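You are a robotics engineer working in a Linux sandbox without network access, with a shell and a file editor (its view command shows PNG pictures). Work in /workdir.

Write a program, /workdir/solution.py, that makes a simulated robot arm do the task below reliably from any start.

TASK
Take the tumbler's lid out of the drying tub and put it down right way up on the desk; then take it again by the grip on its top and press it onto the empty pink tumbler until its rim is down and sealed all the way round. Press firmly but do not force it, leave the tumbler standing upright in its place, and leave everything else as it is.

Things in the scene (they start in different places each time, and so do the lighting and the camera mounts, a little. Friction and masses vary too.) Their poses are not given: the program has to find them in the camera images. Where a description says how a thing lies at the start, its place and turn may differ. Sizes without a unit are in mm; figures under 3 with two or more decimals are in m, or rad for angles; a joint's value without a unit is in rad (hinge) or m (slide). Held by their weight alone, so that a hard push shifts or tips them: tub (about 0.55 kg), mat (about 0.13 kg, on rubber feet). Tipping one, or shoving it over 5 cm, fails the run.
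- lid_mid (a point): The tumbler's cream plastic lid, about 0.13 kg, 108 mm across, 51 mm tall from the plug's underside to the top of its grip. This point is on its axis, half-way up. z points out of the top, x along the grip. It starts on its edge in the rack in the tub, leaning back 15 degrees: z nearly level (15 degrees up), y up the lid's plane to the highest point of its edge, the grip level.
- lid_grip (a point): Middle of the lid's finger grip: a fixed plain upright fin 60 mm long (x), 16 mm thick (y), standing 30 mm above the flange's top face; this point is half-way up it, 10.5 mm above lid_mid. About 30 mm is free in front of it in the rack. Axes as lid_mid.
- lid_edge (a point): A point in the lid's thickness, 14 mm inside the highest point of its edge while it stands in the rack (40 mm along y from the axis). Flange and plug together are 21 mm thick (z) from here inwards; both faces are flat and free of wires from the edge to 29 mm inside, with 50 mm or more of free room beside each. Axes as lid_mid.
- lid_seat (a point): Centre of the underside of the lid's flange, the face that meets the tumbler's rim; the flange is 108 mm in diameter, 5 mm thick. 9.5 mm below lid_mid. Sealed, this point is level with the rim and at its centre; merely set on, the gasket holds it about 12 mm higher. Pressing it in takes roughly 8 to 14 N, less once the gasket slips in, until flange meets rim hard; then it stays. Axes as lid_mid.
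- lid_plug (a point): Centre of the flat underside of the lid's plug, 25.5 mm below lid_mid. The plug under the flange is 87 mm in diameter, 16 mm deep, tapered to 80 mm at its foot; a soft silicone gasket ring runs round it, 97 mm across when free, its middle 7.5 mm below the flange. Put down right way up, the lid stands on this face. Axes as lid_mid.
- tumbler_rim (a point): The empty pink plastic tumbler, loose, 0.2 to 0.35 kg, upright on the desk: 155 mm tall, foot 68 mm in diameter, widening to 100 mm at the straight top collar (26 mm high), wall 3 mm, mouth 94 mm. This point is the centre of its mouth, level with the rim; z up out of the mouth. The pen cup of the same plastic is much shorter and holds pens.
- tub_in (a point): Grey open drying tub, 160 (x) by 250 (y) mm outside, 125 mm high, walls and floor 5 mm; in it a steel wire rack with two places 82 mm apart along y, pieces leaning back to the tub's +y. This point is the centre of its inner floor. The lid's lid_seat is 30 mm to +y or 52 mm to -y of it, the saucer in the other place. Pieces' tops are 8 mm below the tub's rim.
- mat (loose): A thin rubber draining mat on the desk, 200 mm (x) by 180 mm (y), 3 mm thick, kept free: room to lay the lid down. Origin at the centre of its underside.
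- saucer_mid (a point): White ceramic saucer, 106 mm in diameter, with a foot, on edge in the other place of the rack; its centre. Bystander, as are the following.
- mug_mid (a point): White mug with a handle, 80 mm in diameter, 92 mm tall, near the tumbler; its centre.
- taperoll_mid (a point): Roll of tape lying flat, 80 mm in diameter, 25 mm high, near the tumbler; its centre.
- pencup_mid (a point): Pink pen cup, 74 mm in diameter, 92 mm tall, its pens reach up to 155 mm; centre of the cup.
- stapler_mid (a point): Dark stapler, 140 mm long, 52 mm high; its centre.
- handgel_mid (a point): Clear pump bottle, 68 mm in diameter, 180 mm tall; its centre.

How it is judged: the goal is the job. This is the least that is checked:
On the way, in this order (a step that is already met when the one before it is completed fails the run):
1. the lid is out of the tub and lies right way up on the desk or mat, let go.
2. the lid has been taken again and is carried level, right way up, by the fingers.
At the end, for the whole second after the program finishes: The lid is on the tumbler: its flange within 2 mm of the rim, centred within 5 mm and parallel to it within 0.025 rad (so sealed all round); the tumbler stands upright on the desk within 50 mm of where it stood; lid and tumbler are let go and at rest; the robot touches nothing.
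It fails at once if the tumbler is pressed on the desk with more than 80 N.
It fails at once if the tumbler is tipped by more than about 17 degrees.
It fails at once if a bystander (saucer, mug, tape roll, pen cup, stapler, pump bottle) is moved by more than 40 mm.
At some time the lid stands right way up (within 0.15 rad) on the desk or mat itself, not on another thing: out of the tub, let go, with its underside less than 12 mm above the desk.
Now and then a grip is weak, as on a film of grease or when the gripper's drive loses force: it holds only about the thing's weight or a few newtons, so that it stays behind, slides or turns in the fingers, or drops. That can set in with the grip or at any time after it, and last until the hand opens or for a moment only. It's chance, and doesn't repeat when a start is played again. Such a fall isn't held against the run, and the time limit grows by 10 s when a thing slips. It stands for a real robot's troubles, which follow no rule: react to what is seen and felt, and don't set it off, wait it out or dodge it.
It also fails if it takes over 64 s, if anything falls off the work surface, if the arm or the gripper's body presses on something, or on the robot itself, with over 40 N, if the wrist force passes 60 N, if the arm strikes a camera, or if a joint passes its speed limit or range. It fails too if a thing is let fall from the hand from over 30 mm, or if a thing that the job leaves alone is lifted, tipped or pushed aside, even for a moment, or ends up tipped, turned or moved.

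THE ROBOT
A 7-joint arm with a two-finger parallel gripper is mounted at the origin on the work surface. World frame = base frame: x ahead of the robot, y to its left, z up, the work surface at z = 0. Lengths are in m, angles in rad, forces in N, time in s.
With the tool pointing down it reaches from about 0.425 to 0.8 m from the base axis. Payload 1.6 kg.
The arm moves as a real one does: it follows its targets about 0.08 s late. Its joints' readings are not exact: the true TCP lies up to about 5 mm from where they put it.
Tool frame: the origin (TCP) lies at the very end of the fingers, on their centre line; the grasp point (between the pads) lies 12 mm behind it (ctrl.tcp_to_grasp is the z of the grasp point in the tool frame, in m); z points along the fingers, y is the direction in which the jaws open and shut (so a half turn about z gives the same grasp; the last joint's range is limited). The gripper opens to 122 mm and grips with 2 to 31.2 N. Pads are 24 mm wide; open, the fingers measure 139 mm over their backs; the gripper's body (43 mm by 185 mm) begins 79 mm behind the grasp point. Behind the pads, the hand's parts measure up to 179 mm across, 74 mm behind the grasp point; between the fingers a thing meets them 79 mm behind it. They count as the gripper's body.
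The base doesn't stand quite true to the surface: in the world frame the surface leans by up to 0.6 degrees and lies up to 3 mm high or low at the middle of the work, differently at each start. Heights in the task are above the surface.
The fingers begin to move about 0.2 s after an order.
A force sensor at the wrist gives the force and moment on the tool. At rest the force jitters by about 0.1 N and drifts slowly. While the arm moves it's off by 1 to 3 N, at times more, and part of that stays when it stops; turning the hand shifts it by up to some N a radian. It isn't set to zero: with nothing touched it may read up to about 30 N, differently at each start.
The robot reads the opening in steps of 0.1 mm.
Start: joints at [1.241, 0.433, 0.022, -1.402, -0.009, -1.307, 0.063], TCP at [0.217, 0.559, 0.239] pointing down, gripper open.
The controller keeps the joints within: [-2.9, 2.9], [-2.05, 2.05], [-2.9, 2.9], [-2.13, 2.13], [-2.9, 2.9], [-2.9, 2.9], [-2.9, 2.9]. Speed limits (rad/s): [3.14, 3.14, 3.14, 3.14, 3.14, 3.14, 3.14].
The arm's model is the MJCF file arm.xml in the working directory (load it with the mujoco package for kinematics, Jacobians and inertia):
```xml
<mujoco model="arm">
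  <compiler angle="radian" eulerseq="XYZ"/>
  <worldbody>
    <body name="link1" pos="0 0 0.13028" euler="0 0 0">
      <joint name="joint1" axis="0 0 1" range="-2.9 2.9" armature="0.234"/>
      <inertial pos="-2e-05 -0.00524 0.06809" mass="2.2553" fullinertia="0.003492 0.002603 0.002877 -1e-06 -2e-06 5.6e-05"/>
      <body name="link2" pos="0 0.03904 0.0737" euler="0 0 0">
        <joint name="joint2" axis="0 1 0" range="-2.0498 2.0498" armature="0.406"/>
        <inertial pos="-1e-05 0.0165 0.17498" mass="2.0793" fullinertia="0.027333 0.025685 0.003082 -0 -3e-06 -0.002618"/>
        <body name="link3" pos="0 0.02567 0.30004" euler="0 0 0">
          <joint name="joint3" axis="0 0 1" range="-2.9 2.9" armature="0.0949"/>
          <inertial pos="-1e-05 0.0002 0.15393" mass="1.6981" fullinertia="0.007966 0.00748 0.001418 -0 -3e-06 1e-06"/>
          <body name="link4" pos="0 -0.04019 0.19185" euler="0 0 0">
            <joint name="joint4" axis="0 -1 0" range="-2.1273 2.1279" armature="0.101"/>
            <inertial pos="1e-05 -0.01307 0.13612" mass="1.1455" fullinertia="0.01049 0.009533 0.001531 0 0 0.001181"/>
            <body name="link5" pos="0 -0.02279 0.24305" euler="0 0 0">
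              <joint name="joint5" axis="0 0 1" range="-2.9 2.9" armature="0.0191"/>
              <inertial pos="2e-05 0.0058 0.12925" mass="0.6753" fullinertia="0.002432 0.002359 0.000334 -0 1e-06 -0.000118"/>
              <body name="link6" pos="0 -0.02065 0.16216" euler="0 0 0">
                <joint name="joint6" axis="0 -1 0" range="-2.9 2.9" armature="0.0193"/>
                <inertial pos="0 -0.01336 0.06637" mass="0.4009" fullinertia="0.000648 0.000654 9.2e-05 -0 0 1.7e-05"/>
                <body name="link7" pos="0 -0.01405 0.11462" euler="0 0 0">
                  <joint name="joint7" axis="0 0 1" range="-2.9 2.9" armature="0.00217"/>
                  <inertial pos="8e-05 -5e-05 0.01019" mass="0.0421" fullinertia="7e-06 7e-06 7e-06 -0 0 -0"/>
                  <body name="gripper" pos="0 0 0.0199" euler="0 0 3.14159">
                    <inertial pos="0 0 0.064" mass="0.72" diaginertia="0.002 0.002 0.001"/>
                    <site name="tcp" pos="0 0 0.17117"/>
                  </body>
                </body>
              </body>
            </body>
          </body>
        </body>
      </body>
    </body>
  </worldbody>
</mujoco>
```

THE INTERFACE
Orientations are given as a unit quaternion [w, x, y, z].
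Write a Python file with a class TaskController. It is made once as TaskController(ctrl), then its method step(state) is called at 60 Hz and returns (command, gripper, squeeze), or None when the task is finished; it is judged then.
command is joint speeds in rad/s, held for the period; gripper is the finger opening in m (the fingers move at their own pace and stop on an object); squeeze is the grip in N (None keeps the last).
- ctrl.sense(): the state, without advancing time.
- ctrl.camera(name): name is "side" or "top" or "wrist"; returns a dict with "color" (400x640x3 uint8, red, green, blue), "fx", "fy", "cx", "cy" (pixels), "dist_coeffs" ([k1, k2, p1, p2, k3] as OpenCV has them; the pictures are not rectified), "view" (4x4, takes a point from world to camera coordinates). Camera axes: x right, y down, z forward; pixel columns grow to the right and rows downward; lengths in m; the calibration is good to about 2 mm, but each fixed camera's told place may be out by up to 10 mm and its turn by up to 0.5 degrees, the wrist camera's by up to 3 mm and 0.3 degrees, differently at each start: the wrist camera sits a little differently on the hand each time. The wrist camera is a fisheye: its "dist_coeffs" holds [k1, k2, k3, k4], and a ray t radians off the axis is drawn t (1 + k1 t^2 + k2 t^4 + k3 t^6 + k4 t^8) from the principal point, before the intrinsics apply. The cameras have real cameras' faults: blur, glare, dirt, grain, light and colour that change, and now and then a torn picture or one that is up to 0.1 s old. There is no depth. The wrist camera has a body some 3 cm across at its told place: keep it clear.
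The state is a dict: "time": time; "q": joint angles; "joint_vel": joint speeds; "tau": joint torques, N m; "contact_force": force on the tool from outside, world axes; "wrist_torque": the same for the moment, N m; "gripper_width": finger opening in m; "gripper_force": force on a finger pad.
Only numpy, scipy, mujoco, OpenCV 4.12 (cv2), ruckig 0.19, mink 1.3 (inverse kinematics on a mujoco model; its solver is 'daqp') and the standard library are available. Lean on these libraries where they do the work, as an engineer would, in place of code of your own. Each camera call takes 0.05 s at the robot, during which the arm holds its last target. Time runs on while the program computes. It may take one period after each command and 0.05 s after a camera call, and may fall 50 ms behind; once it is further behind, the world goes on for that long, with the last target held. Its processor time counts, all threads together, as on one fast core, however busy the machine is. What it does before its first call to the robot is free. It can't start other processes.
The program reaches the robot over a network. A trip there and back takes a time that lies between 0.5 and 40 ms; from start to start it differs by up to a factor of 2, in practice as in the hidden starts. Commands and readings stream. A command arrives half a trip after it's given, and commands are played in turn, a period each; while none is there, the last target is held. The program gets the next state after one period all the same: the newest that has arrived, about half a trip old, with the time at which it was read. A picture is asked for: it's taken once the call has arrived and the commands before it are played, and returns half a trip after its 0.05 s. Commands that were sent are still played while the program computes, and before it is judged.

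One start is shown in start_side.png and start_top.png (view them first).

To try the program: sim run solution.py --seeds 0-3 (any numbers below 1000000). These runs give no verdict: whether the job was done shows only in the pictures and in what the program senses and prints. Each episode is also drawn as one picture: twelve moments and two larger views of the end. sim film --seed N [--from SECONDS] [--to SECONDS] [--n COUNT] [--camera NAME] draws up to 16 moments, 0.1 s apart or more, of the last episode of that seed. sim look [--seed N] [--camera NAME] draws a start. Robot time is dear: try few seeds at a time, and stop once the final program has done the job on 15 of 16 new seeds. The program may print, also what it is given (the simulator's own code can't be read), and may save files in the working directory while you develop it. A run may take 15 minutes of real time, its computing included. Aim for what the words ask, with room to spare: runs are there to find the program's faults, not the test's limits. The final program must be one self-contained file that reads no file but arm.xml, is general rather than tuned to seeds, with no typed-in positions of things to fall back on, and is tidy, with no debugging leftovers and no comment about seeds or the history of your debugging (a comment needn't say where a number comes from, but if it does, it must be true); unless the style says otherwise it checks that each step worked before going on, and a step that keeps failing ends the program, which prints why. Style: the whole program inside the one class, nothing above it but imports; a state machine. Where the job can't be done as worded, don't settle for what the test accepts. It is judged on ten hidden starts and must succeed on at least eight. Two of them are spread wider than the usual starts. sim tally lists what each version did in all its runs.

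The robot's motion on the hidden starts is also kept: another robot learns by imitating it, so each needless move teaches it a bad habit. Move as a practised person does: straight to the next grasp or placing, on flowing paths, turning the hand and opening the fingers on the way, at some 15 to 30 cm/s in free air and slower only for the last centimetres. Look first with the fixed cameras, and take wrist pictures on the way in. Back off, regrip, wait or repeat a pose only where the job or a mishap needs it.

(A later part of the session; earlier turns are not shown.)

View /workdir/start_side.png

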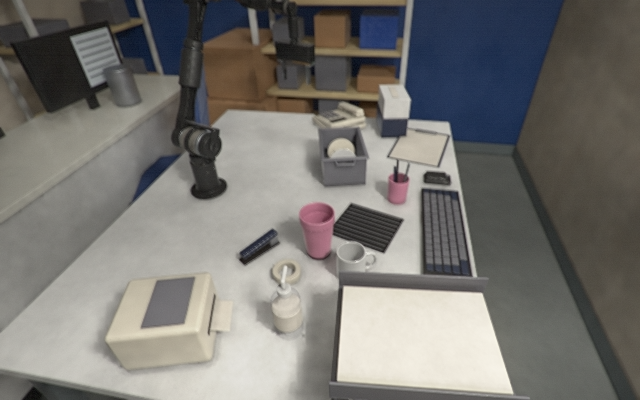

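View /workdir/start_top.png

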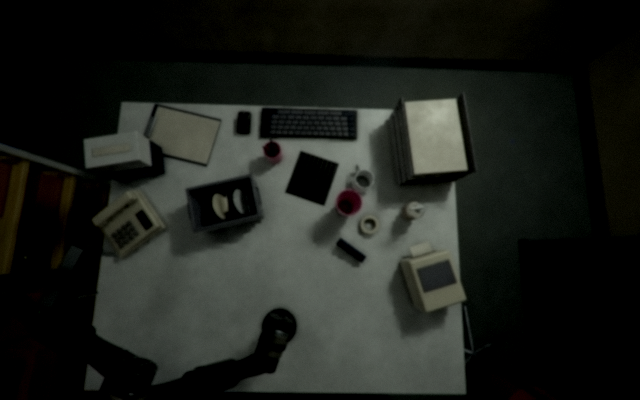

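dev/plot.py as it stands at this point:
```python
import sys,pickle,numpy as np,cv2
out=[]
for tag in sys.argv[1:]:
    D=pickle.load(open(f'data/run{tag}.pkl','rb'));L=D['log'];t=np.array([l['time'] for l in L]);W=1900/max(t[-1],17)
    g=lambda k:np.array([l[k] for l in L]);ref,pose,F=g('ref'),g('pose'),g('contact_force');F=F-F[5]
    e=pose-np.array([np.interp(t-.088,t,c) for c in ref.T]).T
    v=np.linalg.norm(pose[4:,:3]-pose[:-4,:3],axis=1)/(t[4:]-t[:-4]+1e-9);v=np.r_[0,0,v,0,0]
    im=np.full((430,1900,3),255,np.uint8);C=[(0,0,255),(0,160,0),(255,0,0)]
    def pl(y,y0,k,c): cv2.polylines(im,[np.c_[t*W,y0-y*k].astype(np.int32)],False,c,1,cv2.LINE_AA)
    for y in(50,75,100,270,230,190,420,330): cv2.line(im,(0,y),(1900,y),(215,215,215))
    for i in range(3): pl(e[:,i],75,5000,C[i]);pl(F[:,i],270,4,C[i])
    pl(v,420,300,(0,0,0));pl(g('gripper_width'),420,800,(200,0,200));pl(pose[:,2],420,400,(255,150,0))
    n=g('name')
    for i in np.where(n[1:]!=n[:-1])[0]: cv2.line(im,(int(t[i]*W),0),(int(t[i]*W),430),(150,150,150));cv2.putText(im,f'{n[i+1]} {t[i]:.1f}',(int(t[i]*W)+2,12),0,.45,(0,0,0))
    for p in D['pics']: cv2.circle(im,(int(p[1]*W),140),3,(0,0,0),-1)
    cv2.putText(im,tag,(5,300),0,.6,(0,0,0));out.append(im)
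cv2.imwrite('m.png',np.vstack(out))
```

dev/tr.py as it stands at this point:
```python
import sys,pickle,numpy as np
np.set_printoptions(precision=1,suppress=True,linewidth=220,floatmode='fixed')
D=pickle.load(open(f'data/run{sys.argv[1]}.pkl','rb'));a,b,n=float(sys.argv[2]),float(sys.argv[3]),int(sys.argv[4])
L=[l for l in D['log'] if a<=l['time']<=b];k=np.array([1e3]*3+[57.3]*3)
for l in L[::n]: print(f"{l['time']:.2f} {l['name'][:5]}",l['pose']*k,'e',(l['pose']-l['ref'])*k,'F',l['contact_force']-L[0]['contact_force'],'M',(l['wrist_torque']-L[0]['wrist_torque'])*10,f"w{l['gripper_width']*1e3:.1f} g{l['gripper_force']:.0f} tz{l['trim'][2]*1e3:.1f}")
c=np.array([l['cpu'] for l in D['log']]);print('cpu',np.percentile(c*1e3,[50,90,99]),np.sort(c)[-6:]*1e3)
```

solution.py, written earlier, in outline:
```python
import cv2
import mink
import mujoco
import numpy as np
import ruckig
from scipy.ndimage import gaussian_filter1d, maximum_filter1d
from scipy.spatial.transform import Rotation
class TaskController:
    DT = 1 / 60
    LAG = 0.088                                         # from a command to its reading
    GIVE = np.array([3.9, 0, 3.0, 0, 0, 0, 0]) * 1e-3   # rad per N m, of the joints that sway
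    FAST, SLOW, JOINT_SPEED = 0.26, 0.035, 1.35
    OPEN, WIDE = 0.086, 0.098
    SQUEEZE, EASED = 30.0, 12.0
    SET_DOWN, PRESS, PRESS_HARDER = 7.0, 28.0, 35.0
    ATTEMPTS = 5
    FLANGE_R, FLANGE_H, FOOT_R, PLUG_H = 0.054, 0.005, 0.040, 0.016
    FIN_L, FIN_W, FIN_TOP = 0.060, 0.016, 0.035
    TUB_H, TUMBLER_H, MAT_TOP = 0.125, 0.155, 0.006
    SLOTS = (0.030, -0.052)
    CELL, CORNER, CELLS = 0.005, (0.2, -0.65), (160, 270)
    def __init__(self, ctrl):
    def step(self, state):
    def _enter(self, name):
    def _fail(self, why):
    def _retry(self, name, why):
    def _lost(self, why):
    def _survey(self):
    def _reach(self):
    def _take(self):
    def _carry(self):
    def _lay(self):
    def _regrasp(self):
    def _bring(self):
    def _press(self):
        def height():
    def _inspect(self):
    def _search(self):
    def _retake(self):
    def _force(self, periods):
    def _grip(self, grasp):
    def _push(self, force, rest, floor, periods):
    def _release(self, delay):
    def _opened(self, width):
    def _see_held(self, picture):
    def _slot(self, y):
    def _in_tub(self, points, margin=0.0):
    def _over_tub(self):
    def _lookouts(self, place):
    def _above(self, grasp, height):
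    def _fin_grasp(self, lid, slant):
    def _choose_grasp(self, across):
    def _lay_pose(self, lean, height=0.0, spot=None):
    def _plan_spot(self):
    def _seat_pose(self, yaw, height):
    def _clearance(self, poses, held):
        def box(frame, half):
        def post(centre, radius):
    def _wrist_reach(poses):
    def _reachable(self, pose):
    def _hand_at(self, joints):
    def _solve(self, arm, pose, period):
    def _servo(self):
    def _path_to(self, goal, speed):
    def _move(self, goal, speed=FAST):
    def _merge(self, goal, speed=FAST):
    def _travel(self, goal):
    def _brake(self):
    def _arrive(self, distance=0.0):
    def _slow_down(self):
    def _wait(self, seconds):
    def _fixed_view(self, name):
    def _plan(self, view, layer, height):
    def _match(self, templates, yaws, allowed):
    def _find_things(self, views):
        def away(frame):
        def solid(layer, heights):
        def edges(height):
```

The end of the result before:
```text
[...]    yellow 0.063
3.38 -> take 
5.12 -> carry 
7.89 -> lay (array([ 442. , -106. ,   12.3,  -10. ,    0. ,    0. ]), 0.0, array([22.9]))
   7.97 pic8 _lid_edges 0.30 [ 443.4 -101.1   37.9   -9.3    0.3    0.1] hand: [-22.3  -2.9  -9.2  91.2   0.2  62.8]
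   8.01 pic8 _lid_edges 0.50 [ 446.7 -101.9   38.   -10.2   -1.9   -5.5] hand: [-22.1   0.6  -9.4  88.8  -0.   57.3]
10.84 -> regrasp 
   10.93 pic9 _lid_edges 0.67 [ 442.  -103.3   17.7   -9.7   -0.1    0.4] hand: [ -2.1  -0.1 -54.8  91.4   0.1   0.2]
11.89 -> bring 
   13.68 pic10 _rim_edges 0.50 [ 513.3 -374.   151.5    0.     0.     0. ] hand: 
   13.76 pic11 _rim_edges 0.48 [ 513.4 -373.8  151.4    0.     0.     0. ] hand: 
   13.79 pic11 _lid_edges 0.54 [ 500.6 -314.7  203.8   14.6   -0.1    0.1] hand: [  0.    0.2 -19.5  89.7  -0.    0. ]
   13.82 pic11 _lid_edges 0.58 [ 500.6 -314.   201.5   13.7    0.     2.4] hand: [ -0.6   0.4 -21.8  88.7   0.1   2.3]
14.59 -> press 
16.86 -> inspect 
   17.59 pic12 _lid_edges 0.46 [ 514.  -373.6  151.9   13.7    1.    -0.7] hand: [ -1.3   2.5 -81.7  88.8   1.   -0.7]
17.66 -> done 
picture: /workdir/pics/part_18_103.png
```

```bash
cd /workdir && python dev/plot.py 8416; python dev/tr.py 8416 4.0 6.4 3; sim tally | tail -2
```

View /workdir/m.png

View /workdir/pics/part_18_103.png

```text
4.01 take [640.6 117.6 156.6 -75.6  12.7  -0.2] e [-1.8  8.7  8.5 -0.1  0.2 -0.2] F [0.0 0.0 0.0] M [0.0 0.0 0.0] w86.0 g0 tz-2.2
4.06 take [642.0 110.7 150.4 -75.7  12.6  -0.2] e [-1.6  7.0  8.5 -0.2  0.2 -0.2] F [-0.1  2.0 -0.2] M [ 0.6  0.3 -0.2] w86.0 g0 tz-2.2
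4.11 take [643.6 103.8 144.4 -75.8  12.4  -0.2] e [-1.1  4.2  8.7 -0.3  0.2 -0.2] F [0.3 1.5 1.6] M [ 0.4  0.2 -0.2] w86.0 g0 tz-2.1
4.16 take [644.9  97.2 138.3 -76.0  12.3  -0.2] e [-0.4  0.7  9.1 -0.5  0.2 -0.2] F [1.1 0.6 2.8] M [ 0.4 -0.1 -0.2] w86.0 g0 tz-2.1
4.21 take [646.0  91.1 132.0 -76.2  12.0  -0.2] e [ 0.1 -3.3  9.3 -0.6 -0.1 -0.2] F [ 0.7 -0.0  1.9] M [-0.1 -0.2 -0.2] w86.0 g0 tz-2.0
4.26 take [646.3  88.4 125.7 -76.3  11.9  -0.3] e [ 0.2 -4.8  9.8 -0.7 -0.1 -0.3] F [ 0.1 -0.0  1.0] M [-0.1  0.3 -0.1] w86.0 g0 tz-1.9
4.31 take [646.7  88.7 119.3 -76.1  12.0  -0.2] e [ 0.5 -4.1 10.4 -0.5 -0.1 -0.2] F [0.6 0.3 1.5] M [-0.0  0.1 -0.3] w86.0 g0 tz-1.9
4.36 take [646.5  91.2 112.5 -75.9  12.2  -0.2] e [ 0.3 -1.7 11.0 -0.3  0.1 -0.2] F [0.7 0.3 0.8] M [ 0.3  0.1 -0.1] w86.0 g0 tz-1.8
4.41 take [646.2  93.5 105.6 -75.9  12.4  -0.2] e [-0.0  0.7 11.6 -0.3  0.4 -0.2] F [0.7 1.2 1.9] M [ 0.9  0.2 -0.3] w86.0 g0 tz-1.8
4.46 take [646.1  94.3  98.2 -75.7  12.2  -0.2] e [-0.1  1.4 11.6 -0.1  0.2 -0.2] F [1.1 0.9 0.8] M [ 0.1  0.0 -0.1] w86.0 g0 tz-1.7
4.51 take [645.8  95.3  90.7 -75.5  12.2  -0.2] e [-0.4  2.5 10.8  0.1  0.2 -0.2] F [1.2 0.7 0.2] M [ 0.4  0.2 -0.2] w86.0 g0 tz-1.7
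4.56 take [645.5  96.4  83.4 -75.5  12.2  -0.2] e [-0.7  3.5  9.3  0.2  0.2 -0.2] F [0.5 1.4 1.4] M [ 0.4  0.2 -0.2] w86.0 g0 tz-1.6
4.61 take [645.9  95.7  77.1 -75.7  12.1  -0.2] e [-0.3  2.9  7.9 -0.1  0.1 -0.2] F [0.4 0.9 2.0] M [ 0.1 -0.1 -0.6] w86.0 g0 tz-1.6
4.66 take [646.0  94.0  71.6 -75.6  12.0  -0.2] e [-0.2  1.2  6.1  0.0 -0.0 -0.2] F [0.4 1.0 1.1] M [ 0.0 -0.0 -0.2] w86.0 g0 tz-1.5
4.71 take [645.9  92.5  66.7 -75.7  12.0  -0.3] e [-0.3 -0.3  4.0 -0.1 -0.0 -0.3] F [1.0 0.5 0.6] M [ 0.1 -0.1 -0.1] w86.0 g0 tz-1.4
4.76 take [645.9  91.1  63.1 -75.8  12.0  -0.3] e [-0.4 -1.7  2.1 -0.2  0.0 -0.3] F [0.4 1.7 1.2] M [ 0.4  0.2 -0.1] w86.0 g0 tz-1.3
4.81 take [646.1  89.8  60.7 -75.9  12.0  -0.2] e [-0.1 -3.1  0.5 -0.3  0.0 -0.2] F [0.9 0.7 0.9] M [ 0.3  0.1 -0.1] w86.0 g0 tz-1.1
4.86 take [646.4  88.6  59.4 -76.0  12.0  -0.2] e [ 0.2 -4.3 -0.7 -0.4  0.0 -0.2] F [0.5 0.6 0.5] M [ 0.3  0.2 -0.1] w86.0 g0 tz-0.9
4.91 take [646.7  87.2  59.1 -76.0  11.9  -0.2] e [ 0.5 -5.7 -1.1 -0.4 -0.2 -0.2] F [0.3 0.2 0.6] M [ 0.2  0.0 -0.1] w86.0 g0 tz-0.8
4.96 take [647.0  87.4  59.3 -75.6  11.8  -0.1] e [ 0.7 -5.5 -0.9 -0.0 -0.3 -0.1] F [0.0 0.1 0.7] M [0.2 0.2 0.0] w85.2 g0 tz-0.6
5.01 take [646.9  89.7  59.4 -75.7  12.2   0.0] e [ 0.6 -3.2 -0.8 -0.1  0.1  0.0] F [0.3 1.0 1.1] M [ 0.6 -0.2 -0.1] w79.3 g0 tz-0.5
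5.06 take [646.7  90.5  59.2 -75.9  12.2  -0.0] e [ 0.5 -2.4 -0.9 -0.3  0.2 -0.0] F [0.4 0.4 0.9] M [ 0.2  0.1 -0.2] w70.9 g0 tz-0.4
5.11 take [647.3  90.6  59.4 -75.9  12.1   0.1] e [ 1.1 -2.3 -0.7 -0.3  0.1  0.1] F [ 1.0 -0.2  0.9] M [ 0.8 -2.1 -0.8] w61.6 g1 tz-0.3
5.16 carry [647.7  90.8  59.6 -75.9  12.0   0.1] e [ 1.4 -2.1 -0.6 -0.3 -0.0  0.1] F [2.3 0.3 1.8] M [ 0.7 -3.6 -0.9] w59.8 g30 tz-0.3
5.21 carry [647.5  90.8  59.6 -75.9  11.9   0.0] e [ 1.3 -2.2 -1.4 -0.2 -0.2  0.0] F [2.0 0.4 2.7] M [ 0.6 -1.8 -0.9] w59.8 g30 tz-0.2
5.26 carry [647.5  90.8  59.7 -75.7  11.8   0.0] e [ 1.4 -2.4 -3.3 -0.1 -0.3  0.0] F [ 2.2 -0.4  3.0] M [-0.7 -2.1 -0.9] w59.8 g30 tz-0.1
5.31 carry [647.4  90.8  59.7 -75.7  11.7  -0.0] e [ 1.3 -2.8 -6.9 -0.1 -0.3 -0.0] F [ 3.1 -0.5  2.5] M [-1.4 -4.2 -1.4] w59.8 g30 tz-0.0
5.36 carry [645.9  91.3  59.8 -75.8  11.8  -0.3] e [  0.0  -3.0 -12.2  -0.1  -0.3  -0.3] F [ 2.7 -0.6  2.0] M [-1.8 -4.5 -1.7] w59.8 g30 tz0.1
5.41 carry [642.2  92.5  60.9 -75.8  12.0  -0.9] e [ -3.5  -2.7 -18.2  -0.2  -0.1  -0.9] F [ 1.5  0.3 -1.2] M [-2.5 -1.8 -1.3] w59.8 g30 tz0.4
5.46 carry [638.9  94.4  64.3 -75.7  12.1  -1.3] e [ -6.5  -1.8 -23.7  -0.1   0.1  -1.3] F [ 0.9  0.3 -2.1] M [-2.6 -0.4 -0.2] w59.8 g30 tz0.6
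5.51 carry [638.0  96.7  71.7 -75.6  12.2  -1.3] e [ -7.1  -0.8 -26.8   0.0   0.2  -1.3] F [ 0.2 -0.3 -1.6] M [-1.7 -0.1 -0.1] w59.8 g30 tz0.8
5.56 carry [639.0  99.4  82.7 -75.5  12.3  -1.1] e [ -5.7   0.5 -27.9   0.1   0.3  -1.1] F [ 1.6  0.7 -1.3] M [-0.6 -0.4 -0.3] w59.8 g30 tz0.9
5.61 carry [639.8 101.9  95.2 -75.4  12.3  -0.9] e [ -4.5   1.4 -28.0   0.2   0.3  -0.9] F [ 0.0  1.5 -0.6] M [-0.1 -0.4 -0.2] w59.8 g30 tz1.0
5.66 carry [639.8 103.8 108.1 -75.4  12.3  -0.8] e [ -4.1   1.8 -28.1   0.2   0.3  -0.8] F [0.3 0.8 0.4] M [-0.7 -0.2 -0.2] w59.8 g30 tz1.0
5.71 carry [639.6 105.7 121.2 -75.3  12.3  -0.7] e [ -3.9   2.1 -27.8   0.3   0.3  -0.7] F [0.4 2.9 0.5] M [-0.5 -0.0 -0.3] w59.8 g30 tz1.1
5.76 carry [639.4 107.5 134.5 -75.3  12.3  -0.7] e [ -3.7   2.4 -27.4   0.3   0.2  -0.7] F [-0.2  2.3  0.2] M [-0.4 -0.2 -0.0] w59.8 g30 tz1.2
5.81 carry [639.2 109.2 147.6 -75.3  12.3  -0.6] e [ -3.5   2.5 -26.3   0.3   0.2  -0.6] F [ 0.6  0.1 -0.8] M [-0.6 -0.1 -0.1] w59.8 g30 tz1.2
5.86 carry [639.0 110.7 160.5 -75.3  12.3  -0.6] e [ -3.2   3.0 -24.3   0.4   0.3  -0.6] F [ 0.0  2.0 -0.2] M [-0.5  0.0 -0.1] w59.8 g30 tz1.3
5.91 carry [638.9 112.1 172.6 -75.3  12.2  -0.5] e [ -2.3   4.0 -21.4   0.4   0.5  -0.5] F [ 0.3  1.1 -0.0] M [-0.3 -0.1 -0.3] w59.8 g30 tz1.3
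5.96 carry [638.7 113.0 183.4 -75.3  12.1  -0.4] e [ -0.6   5.9 -18.0   0.6   1.0  -0.5] F [0.3 1.7 0.7] M [-0.2 -0.3 -0.2] w59.8 g30 tz1.4
6.01 carry [637.7 113.1 192.3 -75.5  11.7  -0.4] e [  1.4   8.4 -14.8   0.8   1.7  -0.4] F [ 0.6  1.8 -0.2] M [-0.1 -0.3 -0.2] w59.8 g30 tz1.5
6.06 carry [635.8 111.9 199.7 -75.8  11.0  -0.3] e [  3.7  11.3 -11.4   1.1   2.5  -0.4] F [-0.1  0.8  0.0] M [-0.3 -0.1 -0.1] w59.8 g30 tz1.6
6.11 carry [634.4 110.1 207.0 -76.2  10.0  -0.0] e [ 7.6 14.9 -6.3  1.3  3.5 -0.1] F [1.0 0.8 0.2] M [-0.2 -0.4 -0.2] w59.8 g30 tz1.6
6.16 carry [631.3 105.9 212.5 -76.9   8.5   0.2] e [11.0 17.6 -1.7  1.4  4.4  0.1] F [1.3 1.6 1.2] M [ 0.9 -0.5 -0.2] w59.8 g30 tz1.6
6.21 carry [625.8  99.2 215.1 -77.6   6.3   0.2] e [13.0 19.2  0.8  1.7  5.1  0.1] F [0.4 1.4 1.5] M [ 0.3  0.0 -0.1] w59.8 g30 tz1.6
6.26 carry [619.1  92.0 215.8 -78.4   3.8   0.2] e [14.6 21.2  1.5  1.9  5.8  0.1] F [1.4 1.7 0.5] M [ 0.0 -0.4 -0.3] w59.8 g30 tz1.6
6.31 carry [611.0  84.1 215.9 -79.4   1.0   0.2] e [15.2 22.9  1.6  2.0  6.2 -0.0] F [ 1.8  2.0 -1.4] M [ 0.9  0.2 -0.1] w59.8 g30 tz1.6
6.36 carry [602.4  74.8 216.0 -80.5  -2.1   0.2] e [15.4 23.2  1.7  2.0  6.4 -0.1] F [ 0.9  2.2 -2.5] M [ 0.8  0.3 -0.3] w59.8 g30 tz1.6
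cpu [0.0 1.4 8.3] [ 10.5  11.2  12.1  12.4  14.6 359.8]
version 8, dev/rec.py: 9 runs, on seeds 30-37,103; peak wrist force 28 N, highest fall 0 mm, largest shift of a thing to be left alone 6 mm
version 9, solution.py as it stands: 16 runs, on seeds 100-115; peak wrist force 30 N, highest fall 1 mm, largest shift of a thing to be left alone 6 mm
```

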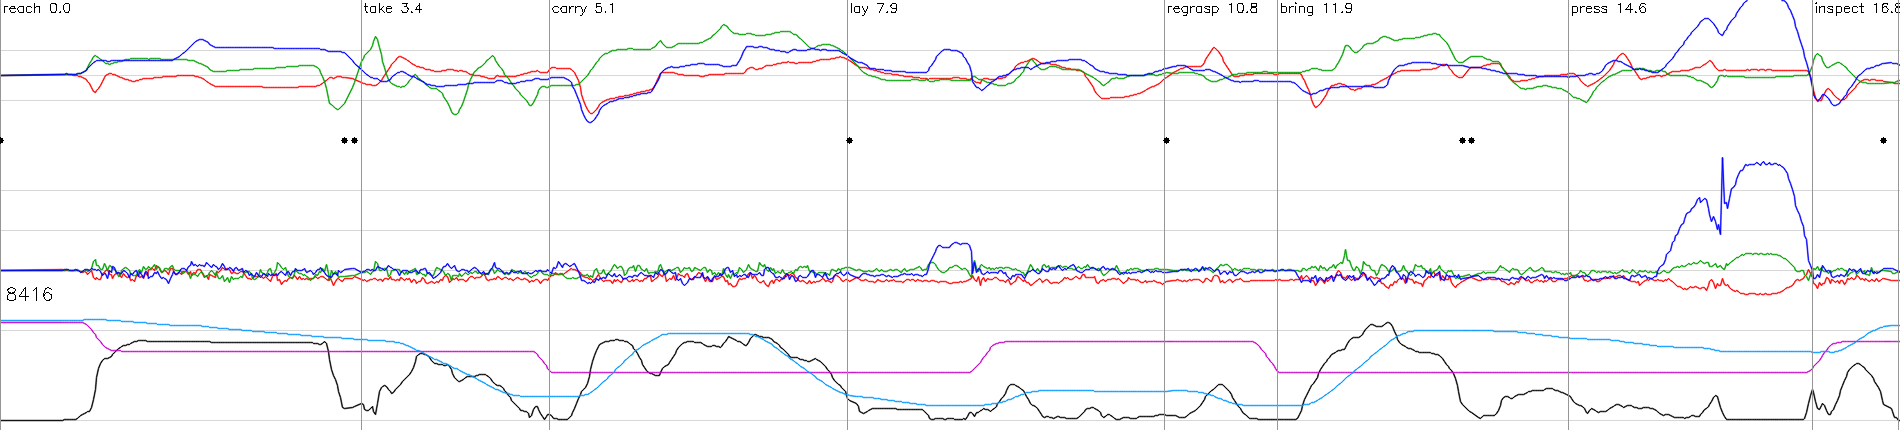

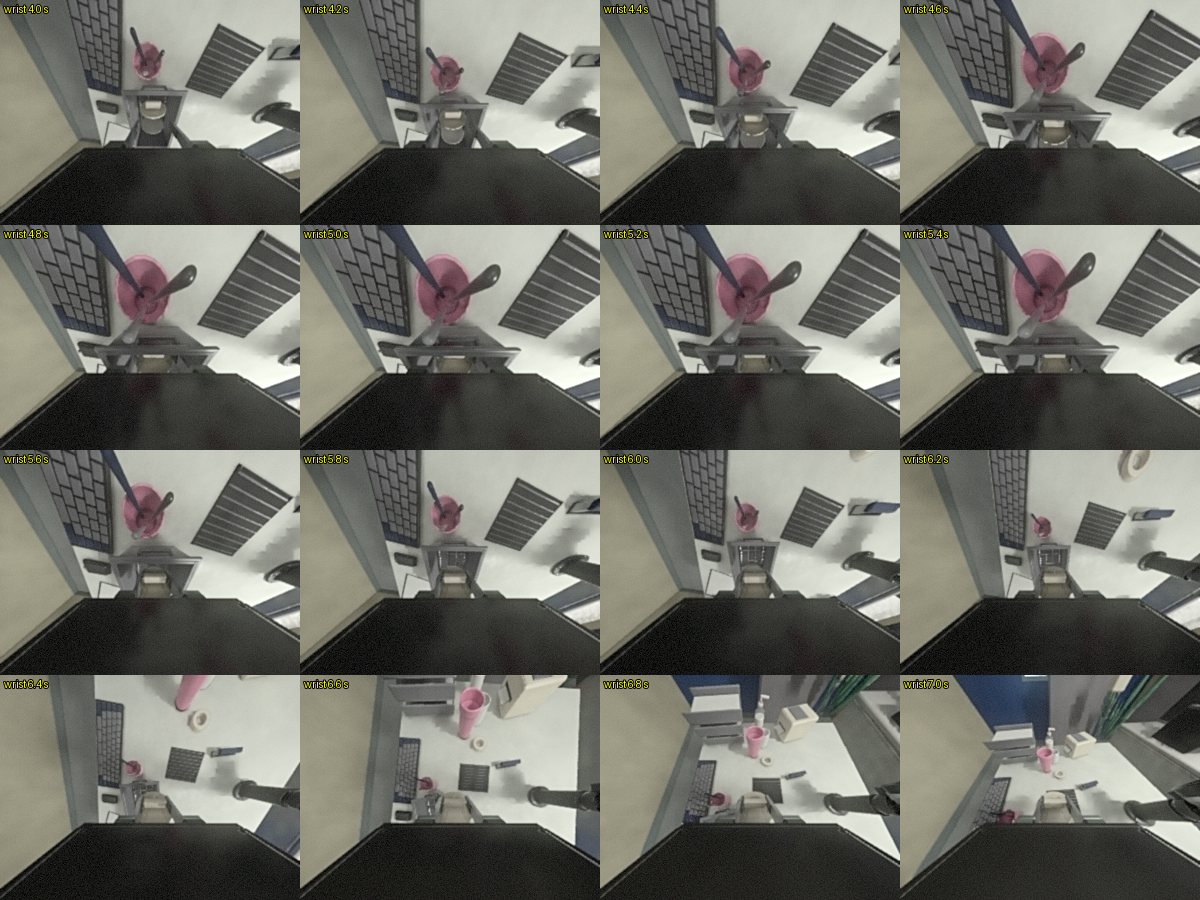

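```bash
cd /workdir && cat dev/rec.py; ls -t data/*.pkl | head -14; cat > dev/fr.py <<'E'
import sys,pickle,numpy as np,cv2
D=pickle.load(open(f'data/run{sys.argv[1]}.pkl','rb'));L=D['log'];print(L[0].keys())
E
python dev/fr.py 8416
```

```text
import sys,pickle,time,os,numpy as np,importlib.util
spec=importlib.util.spec_from_file_location('sol','/workdir/solution.py');sol=importlib.util.module_from_spec(spec);spec.loader.exec_module(sol)
np.set_printoptions(precision=1,suppress=True,linewidth=200)
class Spy:
    def __init__(s,c): s.c=c;s.pics=[];s.tcp_to_grasp=c.tcp_to_grasp;s.o=None
    def sense(s): return s.c.sense()
    def camera(s,n):
        p=s.c.camera(n);s.pics.append((n,s.o.state['time'],s.o.name,p));return p
class TaskController(sol.TaskController):
    def __init__(s,c):
        s.spy=Spy(c);super().__init__(s.spy);s.spy.o=s;s.log=[];s.finds=[];s.fits=[];s.out=[];s.t0=time.process_time()
    def say(s,*a): s.out.append(' '.join(map(str,a)))
    def _enter(s,n):
        s.say(f"{s.state['time']:.2f} -> {n}", (s._pose(s.spot)*[1e3,1e3,1e3,57.3,0,0],s.lean,s._clearance(s._lay_pose(s.lean)[None],s.held)*1e3) if n=='lay' else '');super()._enter(n)
    def _fit(s,pic,shape,pose,*a,**k):
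        r=yield from super()._fit(pic,shape,pose,*a,**k);pic=pic[-1]
        if shape.__name__=='_fin_edges' and s.name!='reach': return r
        s.fits.append((len(s.spy.pics)-1,shape.__name__,pose,r[0],r[1],pic['hand'],pic['view'],a,k,pic['opening']))
        s.say(f"   {s.state['time']:.2f} pic{len(s.spy.pics)-1} {shape.__name__} {r[1]:.2f}",s._pose(r[0])*[1e3,1e3,1e3,57.3,57.3,57.3],'hand:',s._pose(np.linalg.inv(pic['hand'])@r[0])*[1e3,1e3,1e3,57.3,57.3,57.3] if shape.__name__=='_lid_edges' else '')
        return r
    def _yellowness(s,*a):
        r=super()._yellowness(*a);s.say('   yellow',round(float(r),3));return r
    def _find_lid(s,P,place):
        s.finds.append((list(P),place,s.tub,s.rim));r=yield from super()._find_lid(P,place);s.say('  FOUND',None if r is None else s._pose(r)*[1e3,1e3,1e3,57.3,57.3,57.3]);return r
    def tamper(s,r): return r
    def step(s,st):
        t=time.process_time()
        try: r=super().step(st)
        except Exception:
            import traceback;s.say(traceback.format_exc());r=None
        s.log.append(dict(st,name=s.name,ref=s.path[0].copy(),pose=s._pose(s.hand),trim=s.trim.copy(),cpu=time.process_time()-t,open=s.opening))
        if r is not None: r=s.tamper(r)
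        if r is None or st['time']>70:
            tag=int(abs(s.spy.pics[2][3]['view']).sum()*1e5)%100000
            pickle.dump(dict(log=s.log,pics=s.spy.pics,fits=s.fits,finds=[([{k:v for k,v in p.items() if k not in('rgb','cream','edges')} for p in f[0]],*f[1:]) for f in s.finds],out=s.out,things={k:getattr(s,k,None) for k in('tub','mat','rim','pen_cup')}),open(f'data/run{tag}.pkl','wb'))
            open(f'data/run{tag}.txt','w').write('\n'.join(s.out)+'\n')
            print('tag',tag,'t',st['time']);return None
        return r
data/run8416.pkl
data/run15419.pkl
data/run11608.pkl
data/run20039.pkl
data/run14226.pkl
data/run22243.pkl
data/run16462.pkl
data/run19979.pkl
data/run14905.pkl
data/run15499.pkl
data/run21436.pkl
data/run28607.pkl
data/run10405.pkl
data/run7776.pkl
dict_keys(['time', 'q', 'joint_vel', 'tau', 'contact_force', 'wrist_torque', 'gripper_force', 'gripper_width', 'name', 'ref', 'pose', 'trim', 'cpu', 'open'])
```

```bash
cd /workdir && cat > dev/fr.py <<'E'
import sys,pickle,numpy as np,cv2
sys.path.insert(0,'.');import solution
np.set_printoptions(precision=1,suppress=True,linewidth=170)
class C: tcp_to_grasp=-.0115
rows=[]
for tag in sys.argv[1:]:
    s=solution.TaskController(C())
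    D=pickle.load(open(f'data/run{tag}.pkl','rb'));L=D['log'][:-1]
    s.arm.update(L[0]['q']);s.posture.set_target(L[0]['q']);qc=[]
    for l in L: s._solve(s.arm,l['ref']+l['trim'],s.DT);qc.append(s.arm.q.copy())
    qc=np.array(qc);t=np.array([l['time'] for l in L]);q=np.array([l['q'] for l in L]);nm=np.array([l['name'] for l in L])
    v=np.gradient(qc,axis=0)*60
    ok=np.isin(nm,['reach','take','carry','regrasp','bring'])&(t>1)
    out=[]
    for j in range(7):
        best=None
        for lag in np.arange(.04,.12,.005):
            e=np.interp(t-lag,t,qc[:,j])-q[:,j];vv=np.interp(t-lag,t,v[:,j])
            m=ok&(abs(vv)>.05)
            if m.sum()<20: continue
            A=np.c_[np.sign(vv),np.ones(len(t))][m];c,*_=np.linalg.lstsq(A,e[m],rcond=None);r=np.std(e[m]-A@c)
            if best is None or r<best[0]:best=(r,lag,c)
        out.append('-' if best is None else f'j{j+1} lag{best[1]*1e3:.0f} fr{best[2][0]*1e3:.1f} off{best[2][1]*1e3:.1f} r{best[0]*1e3:.1f}')
    print(tag,' | '.join(out))
    im=np.full((450,1900,3),255,np.uint8)
    for k,j in enumerate((0,1,3)):
        e=np.interp(t-.07,t,qc[:,j])-q[:,j];y0=75+150*k;cv2.line(im,(0,y0),(1900,y0),(200,200,200))
        for y,c in ((e*3000,(0,0,255)),(v[:,j]*80,(255,0,0))): cv2.polylines(im,[np.c_[t*105,y0-y].astype(np.int32)],False,c)
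    rows.append(im)
cv2.imwrite('m.png',np.vstack(rows[:3]))
E
python dev/fr.py 8416 19979 14905 15499 21436 28607 10405 7776
```

View /workdir/m.png

```text
8416 j1 lag100 fr-3.0 off-8.6 r4.1 | j2 lag105 fr1.6 off1.6 r4.3 | - | j4 lag95 fr2.5 off0.1 r2.7 | j5 lag95 fr4.4 off0.3 r4.8 | j6 lag80 fr2.4 off1.8 r2.5 | j7 lag90 fr0.7 off1.4 r1.8
19979 j1 lag90 fr-1.5 off-1.4 r3.9 | j2 lag100 fr2.3 off-0.4 r2.6 | - | j4 lag85 fr5.8 off0.5 r3.1 | j5 lag95 fr2.7 off3.4 r5.8 | j6 lag80 fr2.0 off0.5 r3.7 | j7 lag90 fr1.0 off3.1 r1.8
14905 j1 lag90 fr1.6 off-5.1 r2.7 | j2 lag95 fr4.9 off8.0 r2.5 | - | j4 lag90 fr4.7 off0.1 r2.7 | j5 lag95 fr2.9 off3.2 r5.5 | j6 lag85 fr-0.7 off-1.9 r3.3 | j7 lag95 fr-1.7 off2.6 r2.3
15499 j1 lag90 fr3.3 off1.5 r2.2 | j2 lag110 fr-0.3 off1.6 r2.5 | - | j4 lag95 fr3.4 off-0.2 r2.7 | j5 lag95 fr2.4 off3.8 r5.4 | j6 lag85 fr1.0 off2.4 r2.6 | j7 lag95 fr-1.9 off2.6 r2.3
21436 j1 lag95 fr2.0 off4.1 r1.5 | j2 lag90 fr5.7 off7.5 r2.6 | - | j4 lag95 fr3.9 off0.1 r2.8 | j5 lag100 fr1.0 off4.3 r5.4 | j6 lag80 fr2.9 off0.7 r4.3 | j7 lag90 fr0.5 off3.3 r1.6
28607 j1 lag100 fr-1.6 off-4.3 r2.8 | j2 lag105 fr2.7 off7.7 r2.5 | - | j4 lag95 fr3.0 off-0.8 r2.1 | j5 lag95 fr2.5 off3.8 r5.6 | j6 lag85 fr0.4 off3.7 r3.2 | j7 lag95 fr-2.2 off-1.1 r2.2
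10405 j1 lag95 fr-0.5 off-8.1 r4.3 | j2 lag100 fr0.0 off0.3 r2.7 | - | j4 lag95 fr3.5 off-0.3 r3.1 | j5 lag95 fr1.2 off3.3 r2.8 | j6 lag90 fr0.7 off1.5 r4.9 | j7 lag95 fr-0.2 off0.4 r2.0
7776 j1 lag95 fr-0.0 off3.0 r2.2 | j2 lag90 fr5.0 off6.7 r2.1 | - | j4 lag105 fr1.3 off-1.0 r2.1 | j5 lag95 fr-0.0 off5.3 r2.2 | j6 lag90 fr1.3 off-0.3 r4.9 | j7 lag90 fr2.5 off2.1 r2.3
```

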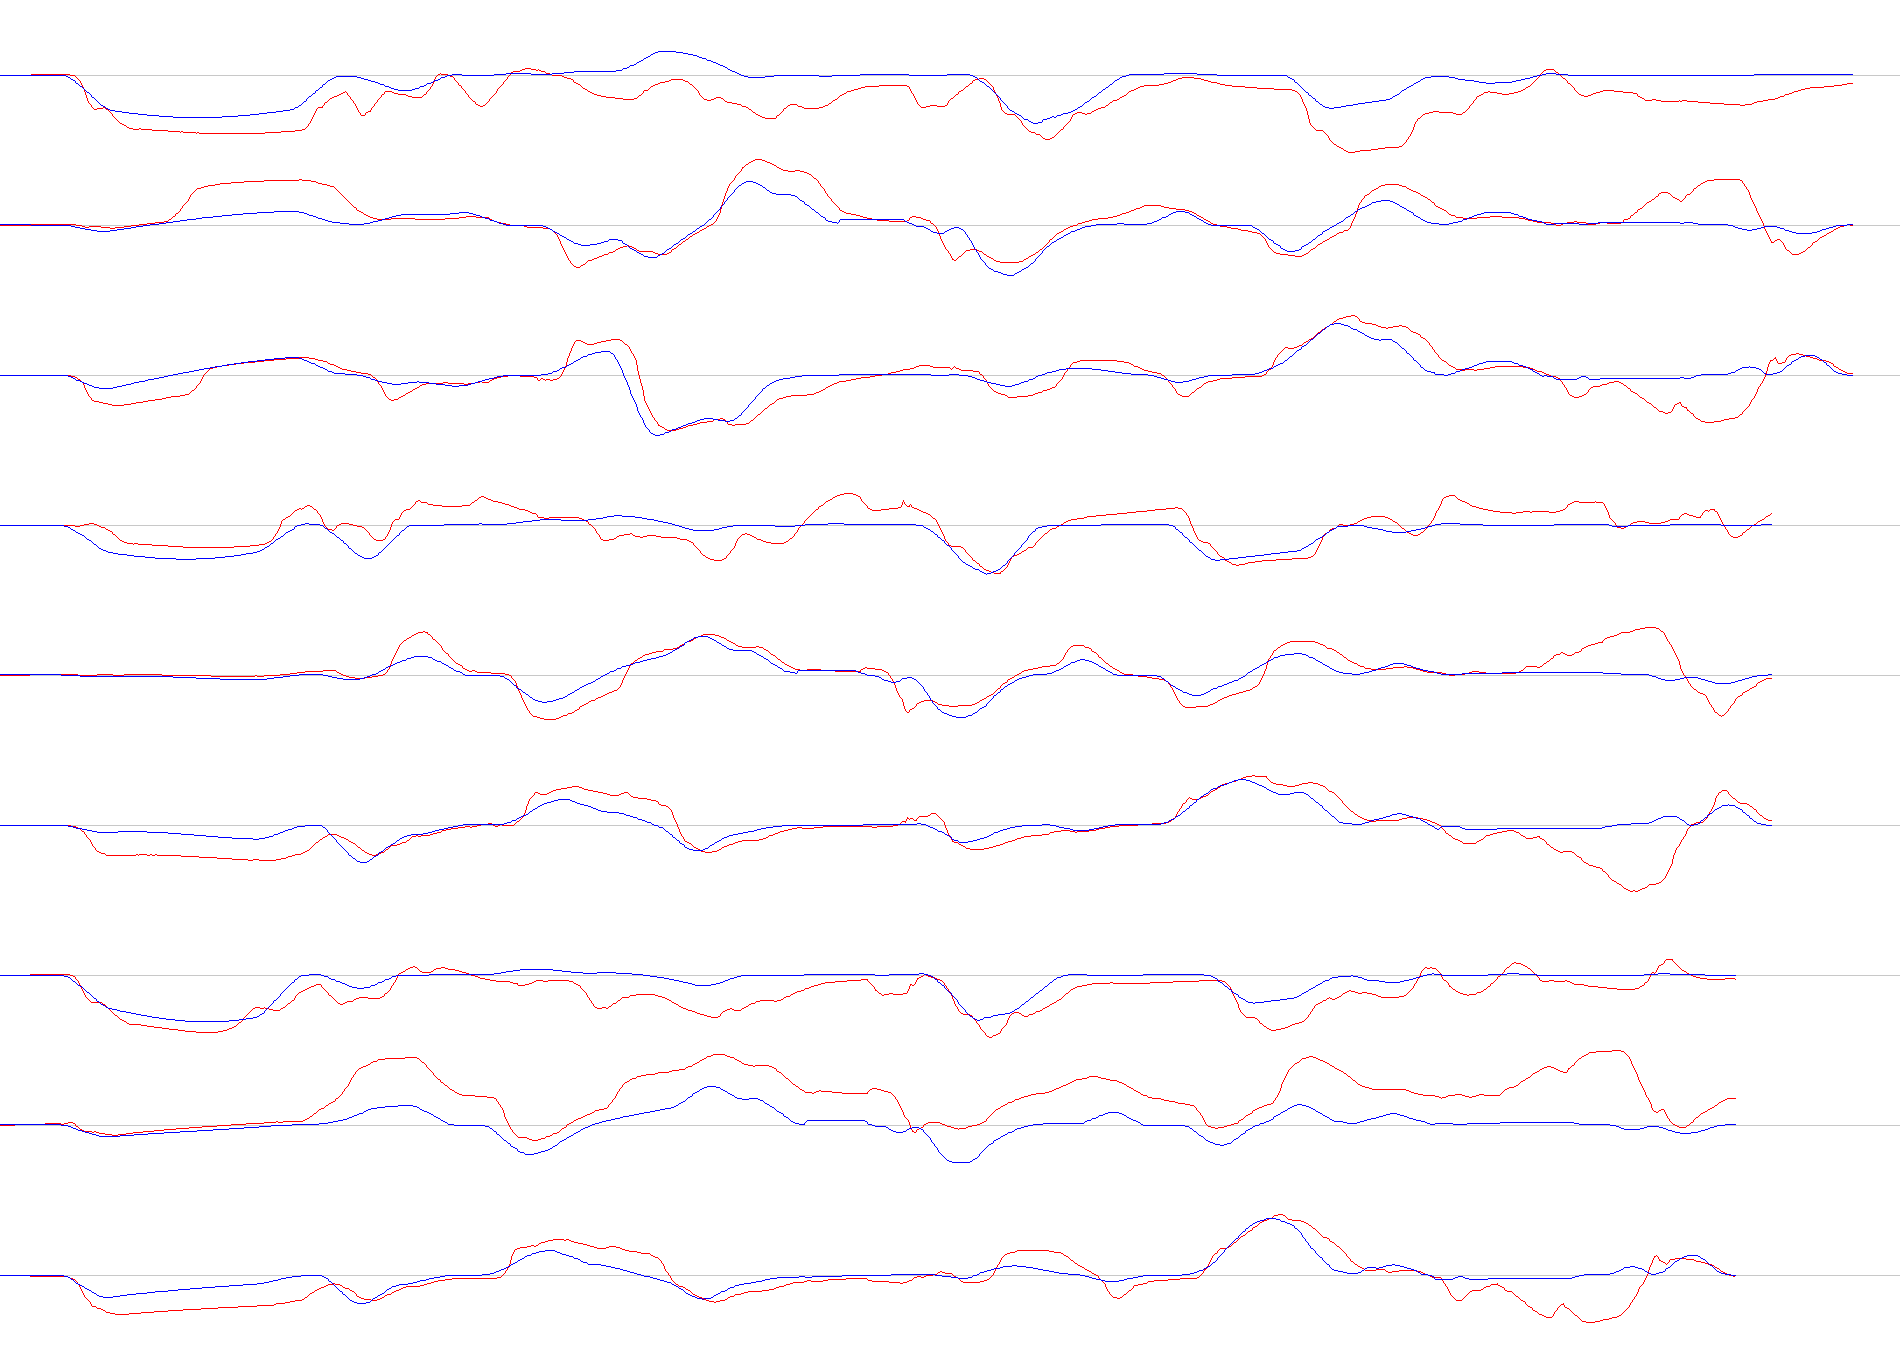

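```bash
cd /workdir && cat > dev/fr2.py <<'E'
import sys,pickle,numpy as np,cv2
sys.path.insert(0,'.');import solution
np.set_printoptions(precision=1,suppress=True,linewidth=170)
class C: tcp_to_grasp=-.0115
for tag in sys.argv[1:]:
    s=solution.TaskController(C())
    D=pickle.load(open(f'data/run{tag}.pkl','rb'));L=D['log'][:-1]
    s.arm.update(L[0]['q']);s.posture.set_target(L[0]['q']);qc=[]
    for l in L: s._solve(s.arm,l['ref']+l['trim'],s.DT);qc.append(s.arm.q.copy())
    qc=np.array(qc);t=np.array([l['time'] for l in L]);q=np.array([l['q'] for l in L]);nm=np.array([l['name'] for l in L]);P=np.array([l['pose'] for l in L]);R=np.array([l['ref'] for l in L])
    e=np.array([np.interp(t-.088,t,qc[:,j]) for j in range(7)]).T-q
    for st in ('carry','bring'):
        i=np.argmax(nm==st);k=i+np.argmax(P[i:,2]>P[i,2]+.02)
        want=np.array([np.interp(P[i:k,2]-P[i,2],R[i:k,2]-R[i,2],R[i:k,a]-R[i,a]) for a in (0,1)]).T
        dev=(P[i:k,:2]-P[i,:2]-want);m=np.linalg.norm(dev,axis=1).argmax()
        print(tag,st,'dev',dev[m]*1e3,'at rise %.1f'%((P[i+m,2]-P[i,2])*1e3),'before',(qc[i-10]-qc[i-40])[[1,3,5]]*1e3,'move',(qc[k]-qc[i])[[1,3,5]]*1e3,'err change',(e[i+m]-e[i])[[0,1,3,4,5]]*1e3,'later',(e[k+8]-e[i])[[1,3,5]]*1e3)
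E
python dev/fr2.py 8416 19979 14905 15499 21436 28607 10405 7776
```

```text
8416 carry dev [-9.4  4.4] at rise 12.0 before [ 27.1 -21.3  49.6] move [-57.4  38.4 -90.3] err change [-5.3 -9.6 10.9  3.   4.8] later [-5.5  7.8  3.3]
8416 bring dev [-6.6  0.8] at rise 10.5 before [ 29.  -16.4  45.2] move [ -69.4   34.6 -102.4] err change [-0.7 -3.8  7.   0.5  6.4] later [-2.1  6.1 -3. ]
19979 carry dev [-12.5   2.1] at rise 10.9 before [ 42.2 -15.8  49. ] move [-70.3  40.7 -88.5] err change [ -4.8 -10.1   8.7   1.1  15.4] later [-9.3  7.2 13.3]
19979 bring dev [-6.1 -0.6] at rise 7.2 before [30.1 -9.8 39.5] move [ -57.9   44.1 -100.6] err change [-0.3 -6.5  5.9 -0.   6.7] later [-4.5  4.  -2.7]
14905 carry dev [-8.7  1.1] at rise 12.1 before [ 46.2 -16.9  48.6] move [-75.4  37.5 -85.8] err change [-3.1 -8.9  7.9  0.5  9.5] later [-7.7  7.1  1.9]
14905 bring dev [-6.5  1. ] at rise 12.0 before [ 26.4 -15.6  40.6] move [-58.5  38.3 -95.5] err change [ 0.5 -4.4  7.2  0.2  5.1] later [-2.3  6.1  1.7]
15499 carry dev [-4.7 -1.2] at rise 7.4 before [ 39.2 -17.8  51.9] move [-67.8  31.8 -78.8] err change [ 3.4 -6.6  7.1 -0.3  2.3] later [-2.9  4.6  0.5]
15499 bring dev [-7.8  0.4] at rise 6.1 before [ 32.4 -10.6  40.9] move [ -72.8   39.5 -110.7] err change [-0.5 -7.8  7.4  0.2  7.3] later [-6.2  5.9  1.1]
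21436 carry dev [-5.6 -2.1] at rise 11.4 before [ 49.  -17.1  50.4] move [-75.3  41.4 -89.1] err change [  1.4 -10.    7.7   0.9   2.8] later [-10.1   7.7   1.1]
21436 bring dev [-6.8 -1.3] at rise 12.4 before [ 28.7 -16.5  44.8] move [-65.5  31.8 -95.8] err change [ 1.3 -3.9  7.3  1.   5.3] later [-2.1  6.5 -3.2]
28607 carry dev [-8.9  1.1] at rise 17.7 before [ 36.6 -17.9  44.5] move [-63.9  41.7 -85.2] err change [  3.1 -10.8   8.    1.   12.3] later [-7.9  5.1  3.2]
28607 bring dev [-8.8 -3.8] at rise 10.8 before [ 26.7 -15.7  40.6] move [ -56.    50.8 -105.3] err change [ 5.1 -6.1  7.7 -0.3  9.7] later [-4.4  6.5  0.2]
10405 carry dev [-8.2  1.8] at rise 11.6 before [ 42.9 -24.3  69.2] move [ -67.    49.  -112.4] err change [-7.5 -5.8  7.9 -5.3  5.2] later [-5.   7.3  2.7]
10405 bring dev [-5.9  1.5] at rise 5.6 before [ 27.5 -11.7  39. ] move [ -48.2   62.1 -109.1] err change [-4.8 -6.1  5.8 -1.4  9. ] later [-4.9  4.2  0.8]
7776 carry dev [-5.4 -2.2] at rise 17.2 before [ 45.8 -22.6  65.4] move [ -69.    53.7 -118.6] err change [-0.7 -9.1  7.2  0.7  3.9] later [-9.2  7.4  1.4]
7776 bring dev [-7.  -3.9] at rise 13.2 before [ 22.6 -16.6  39.3] move [ -54.5   50.5 -104.3] err change [ 0.3 -6.1  8.   1.1  4.7] later [-5.1  7.1 -3.5]
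```

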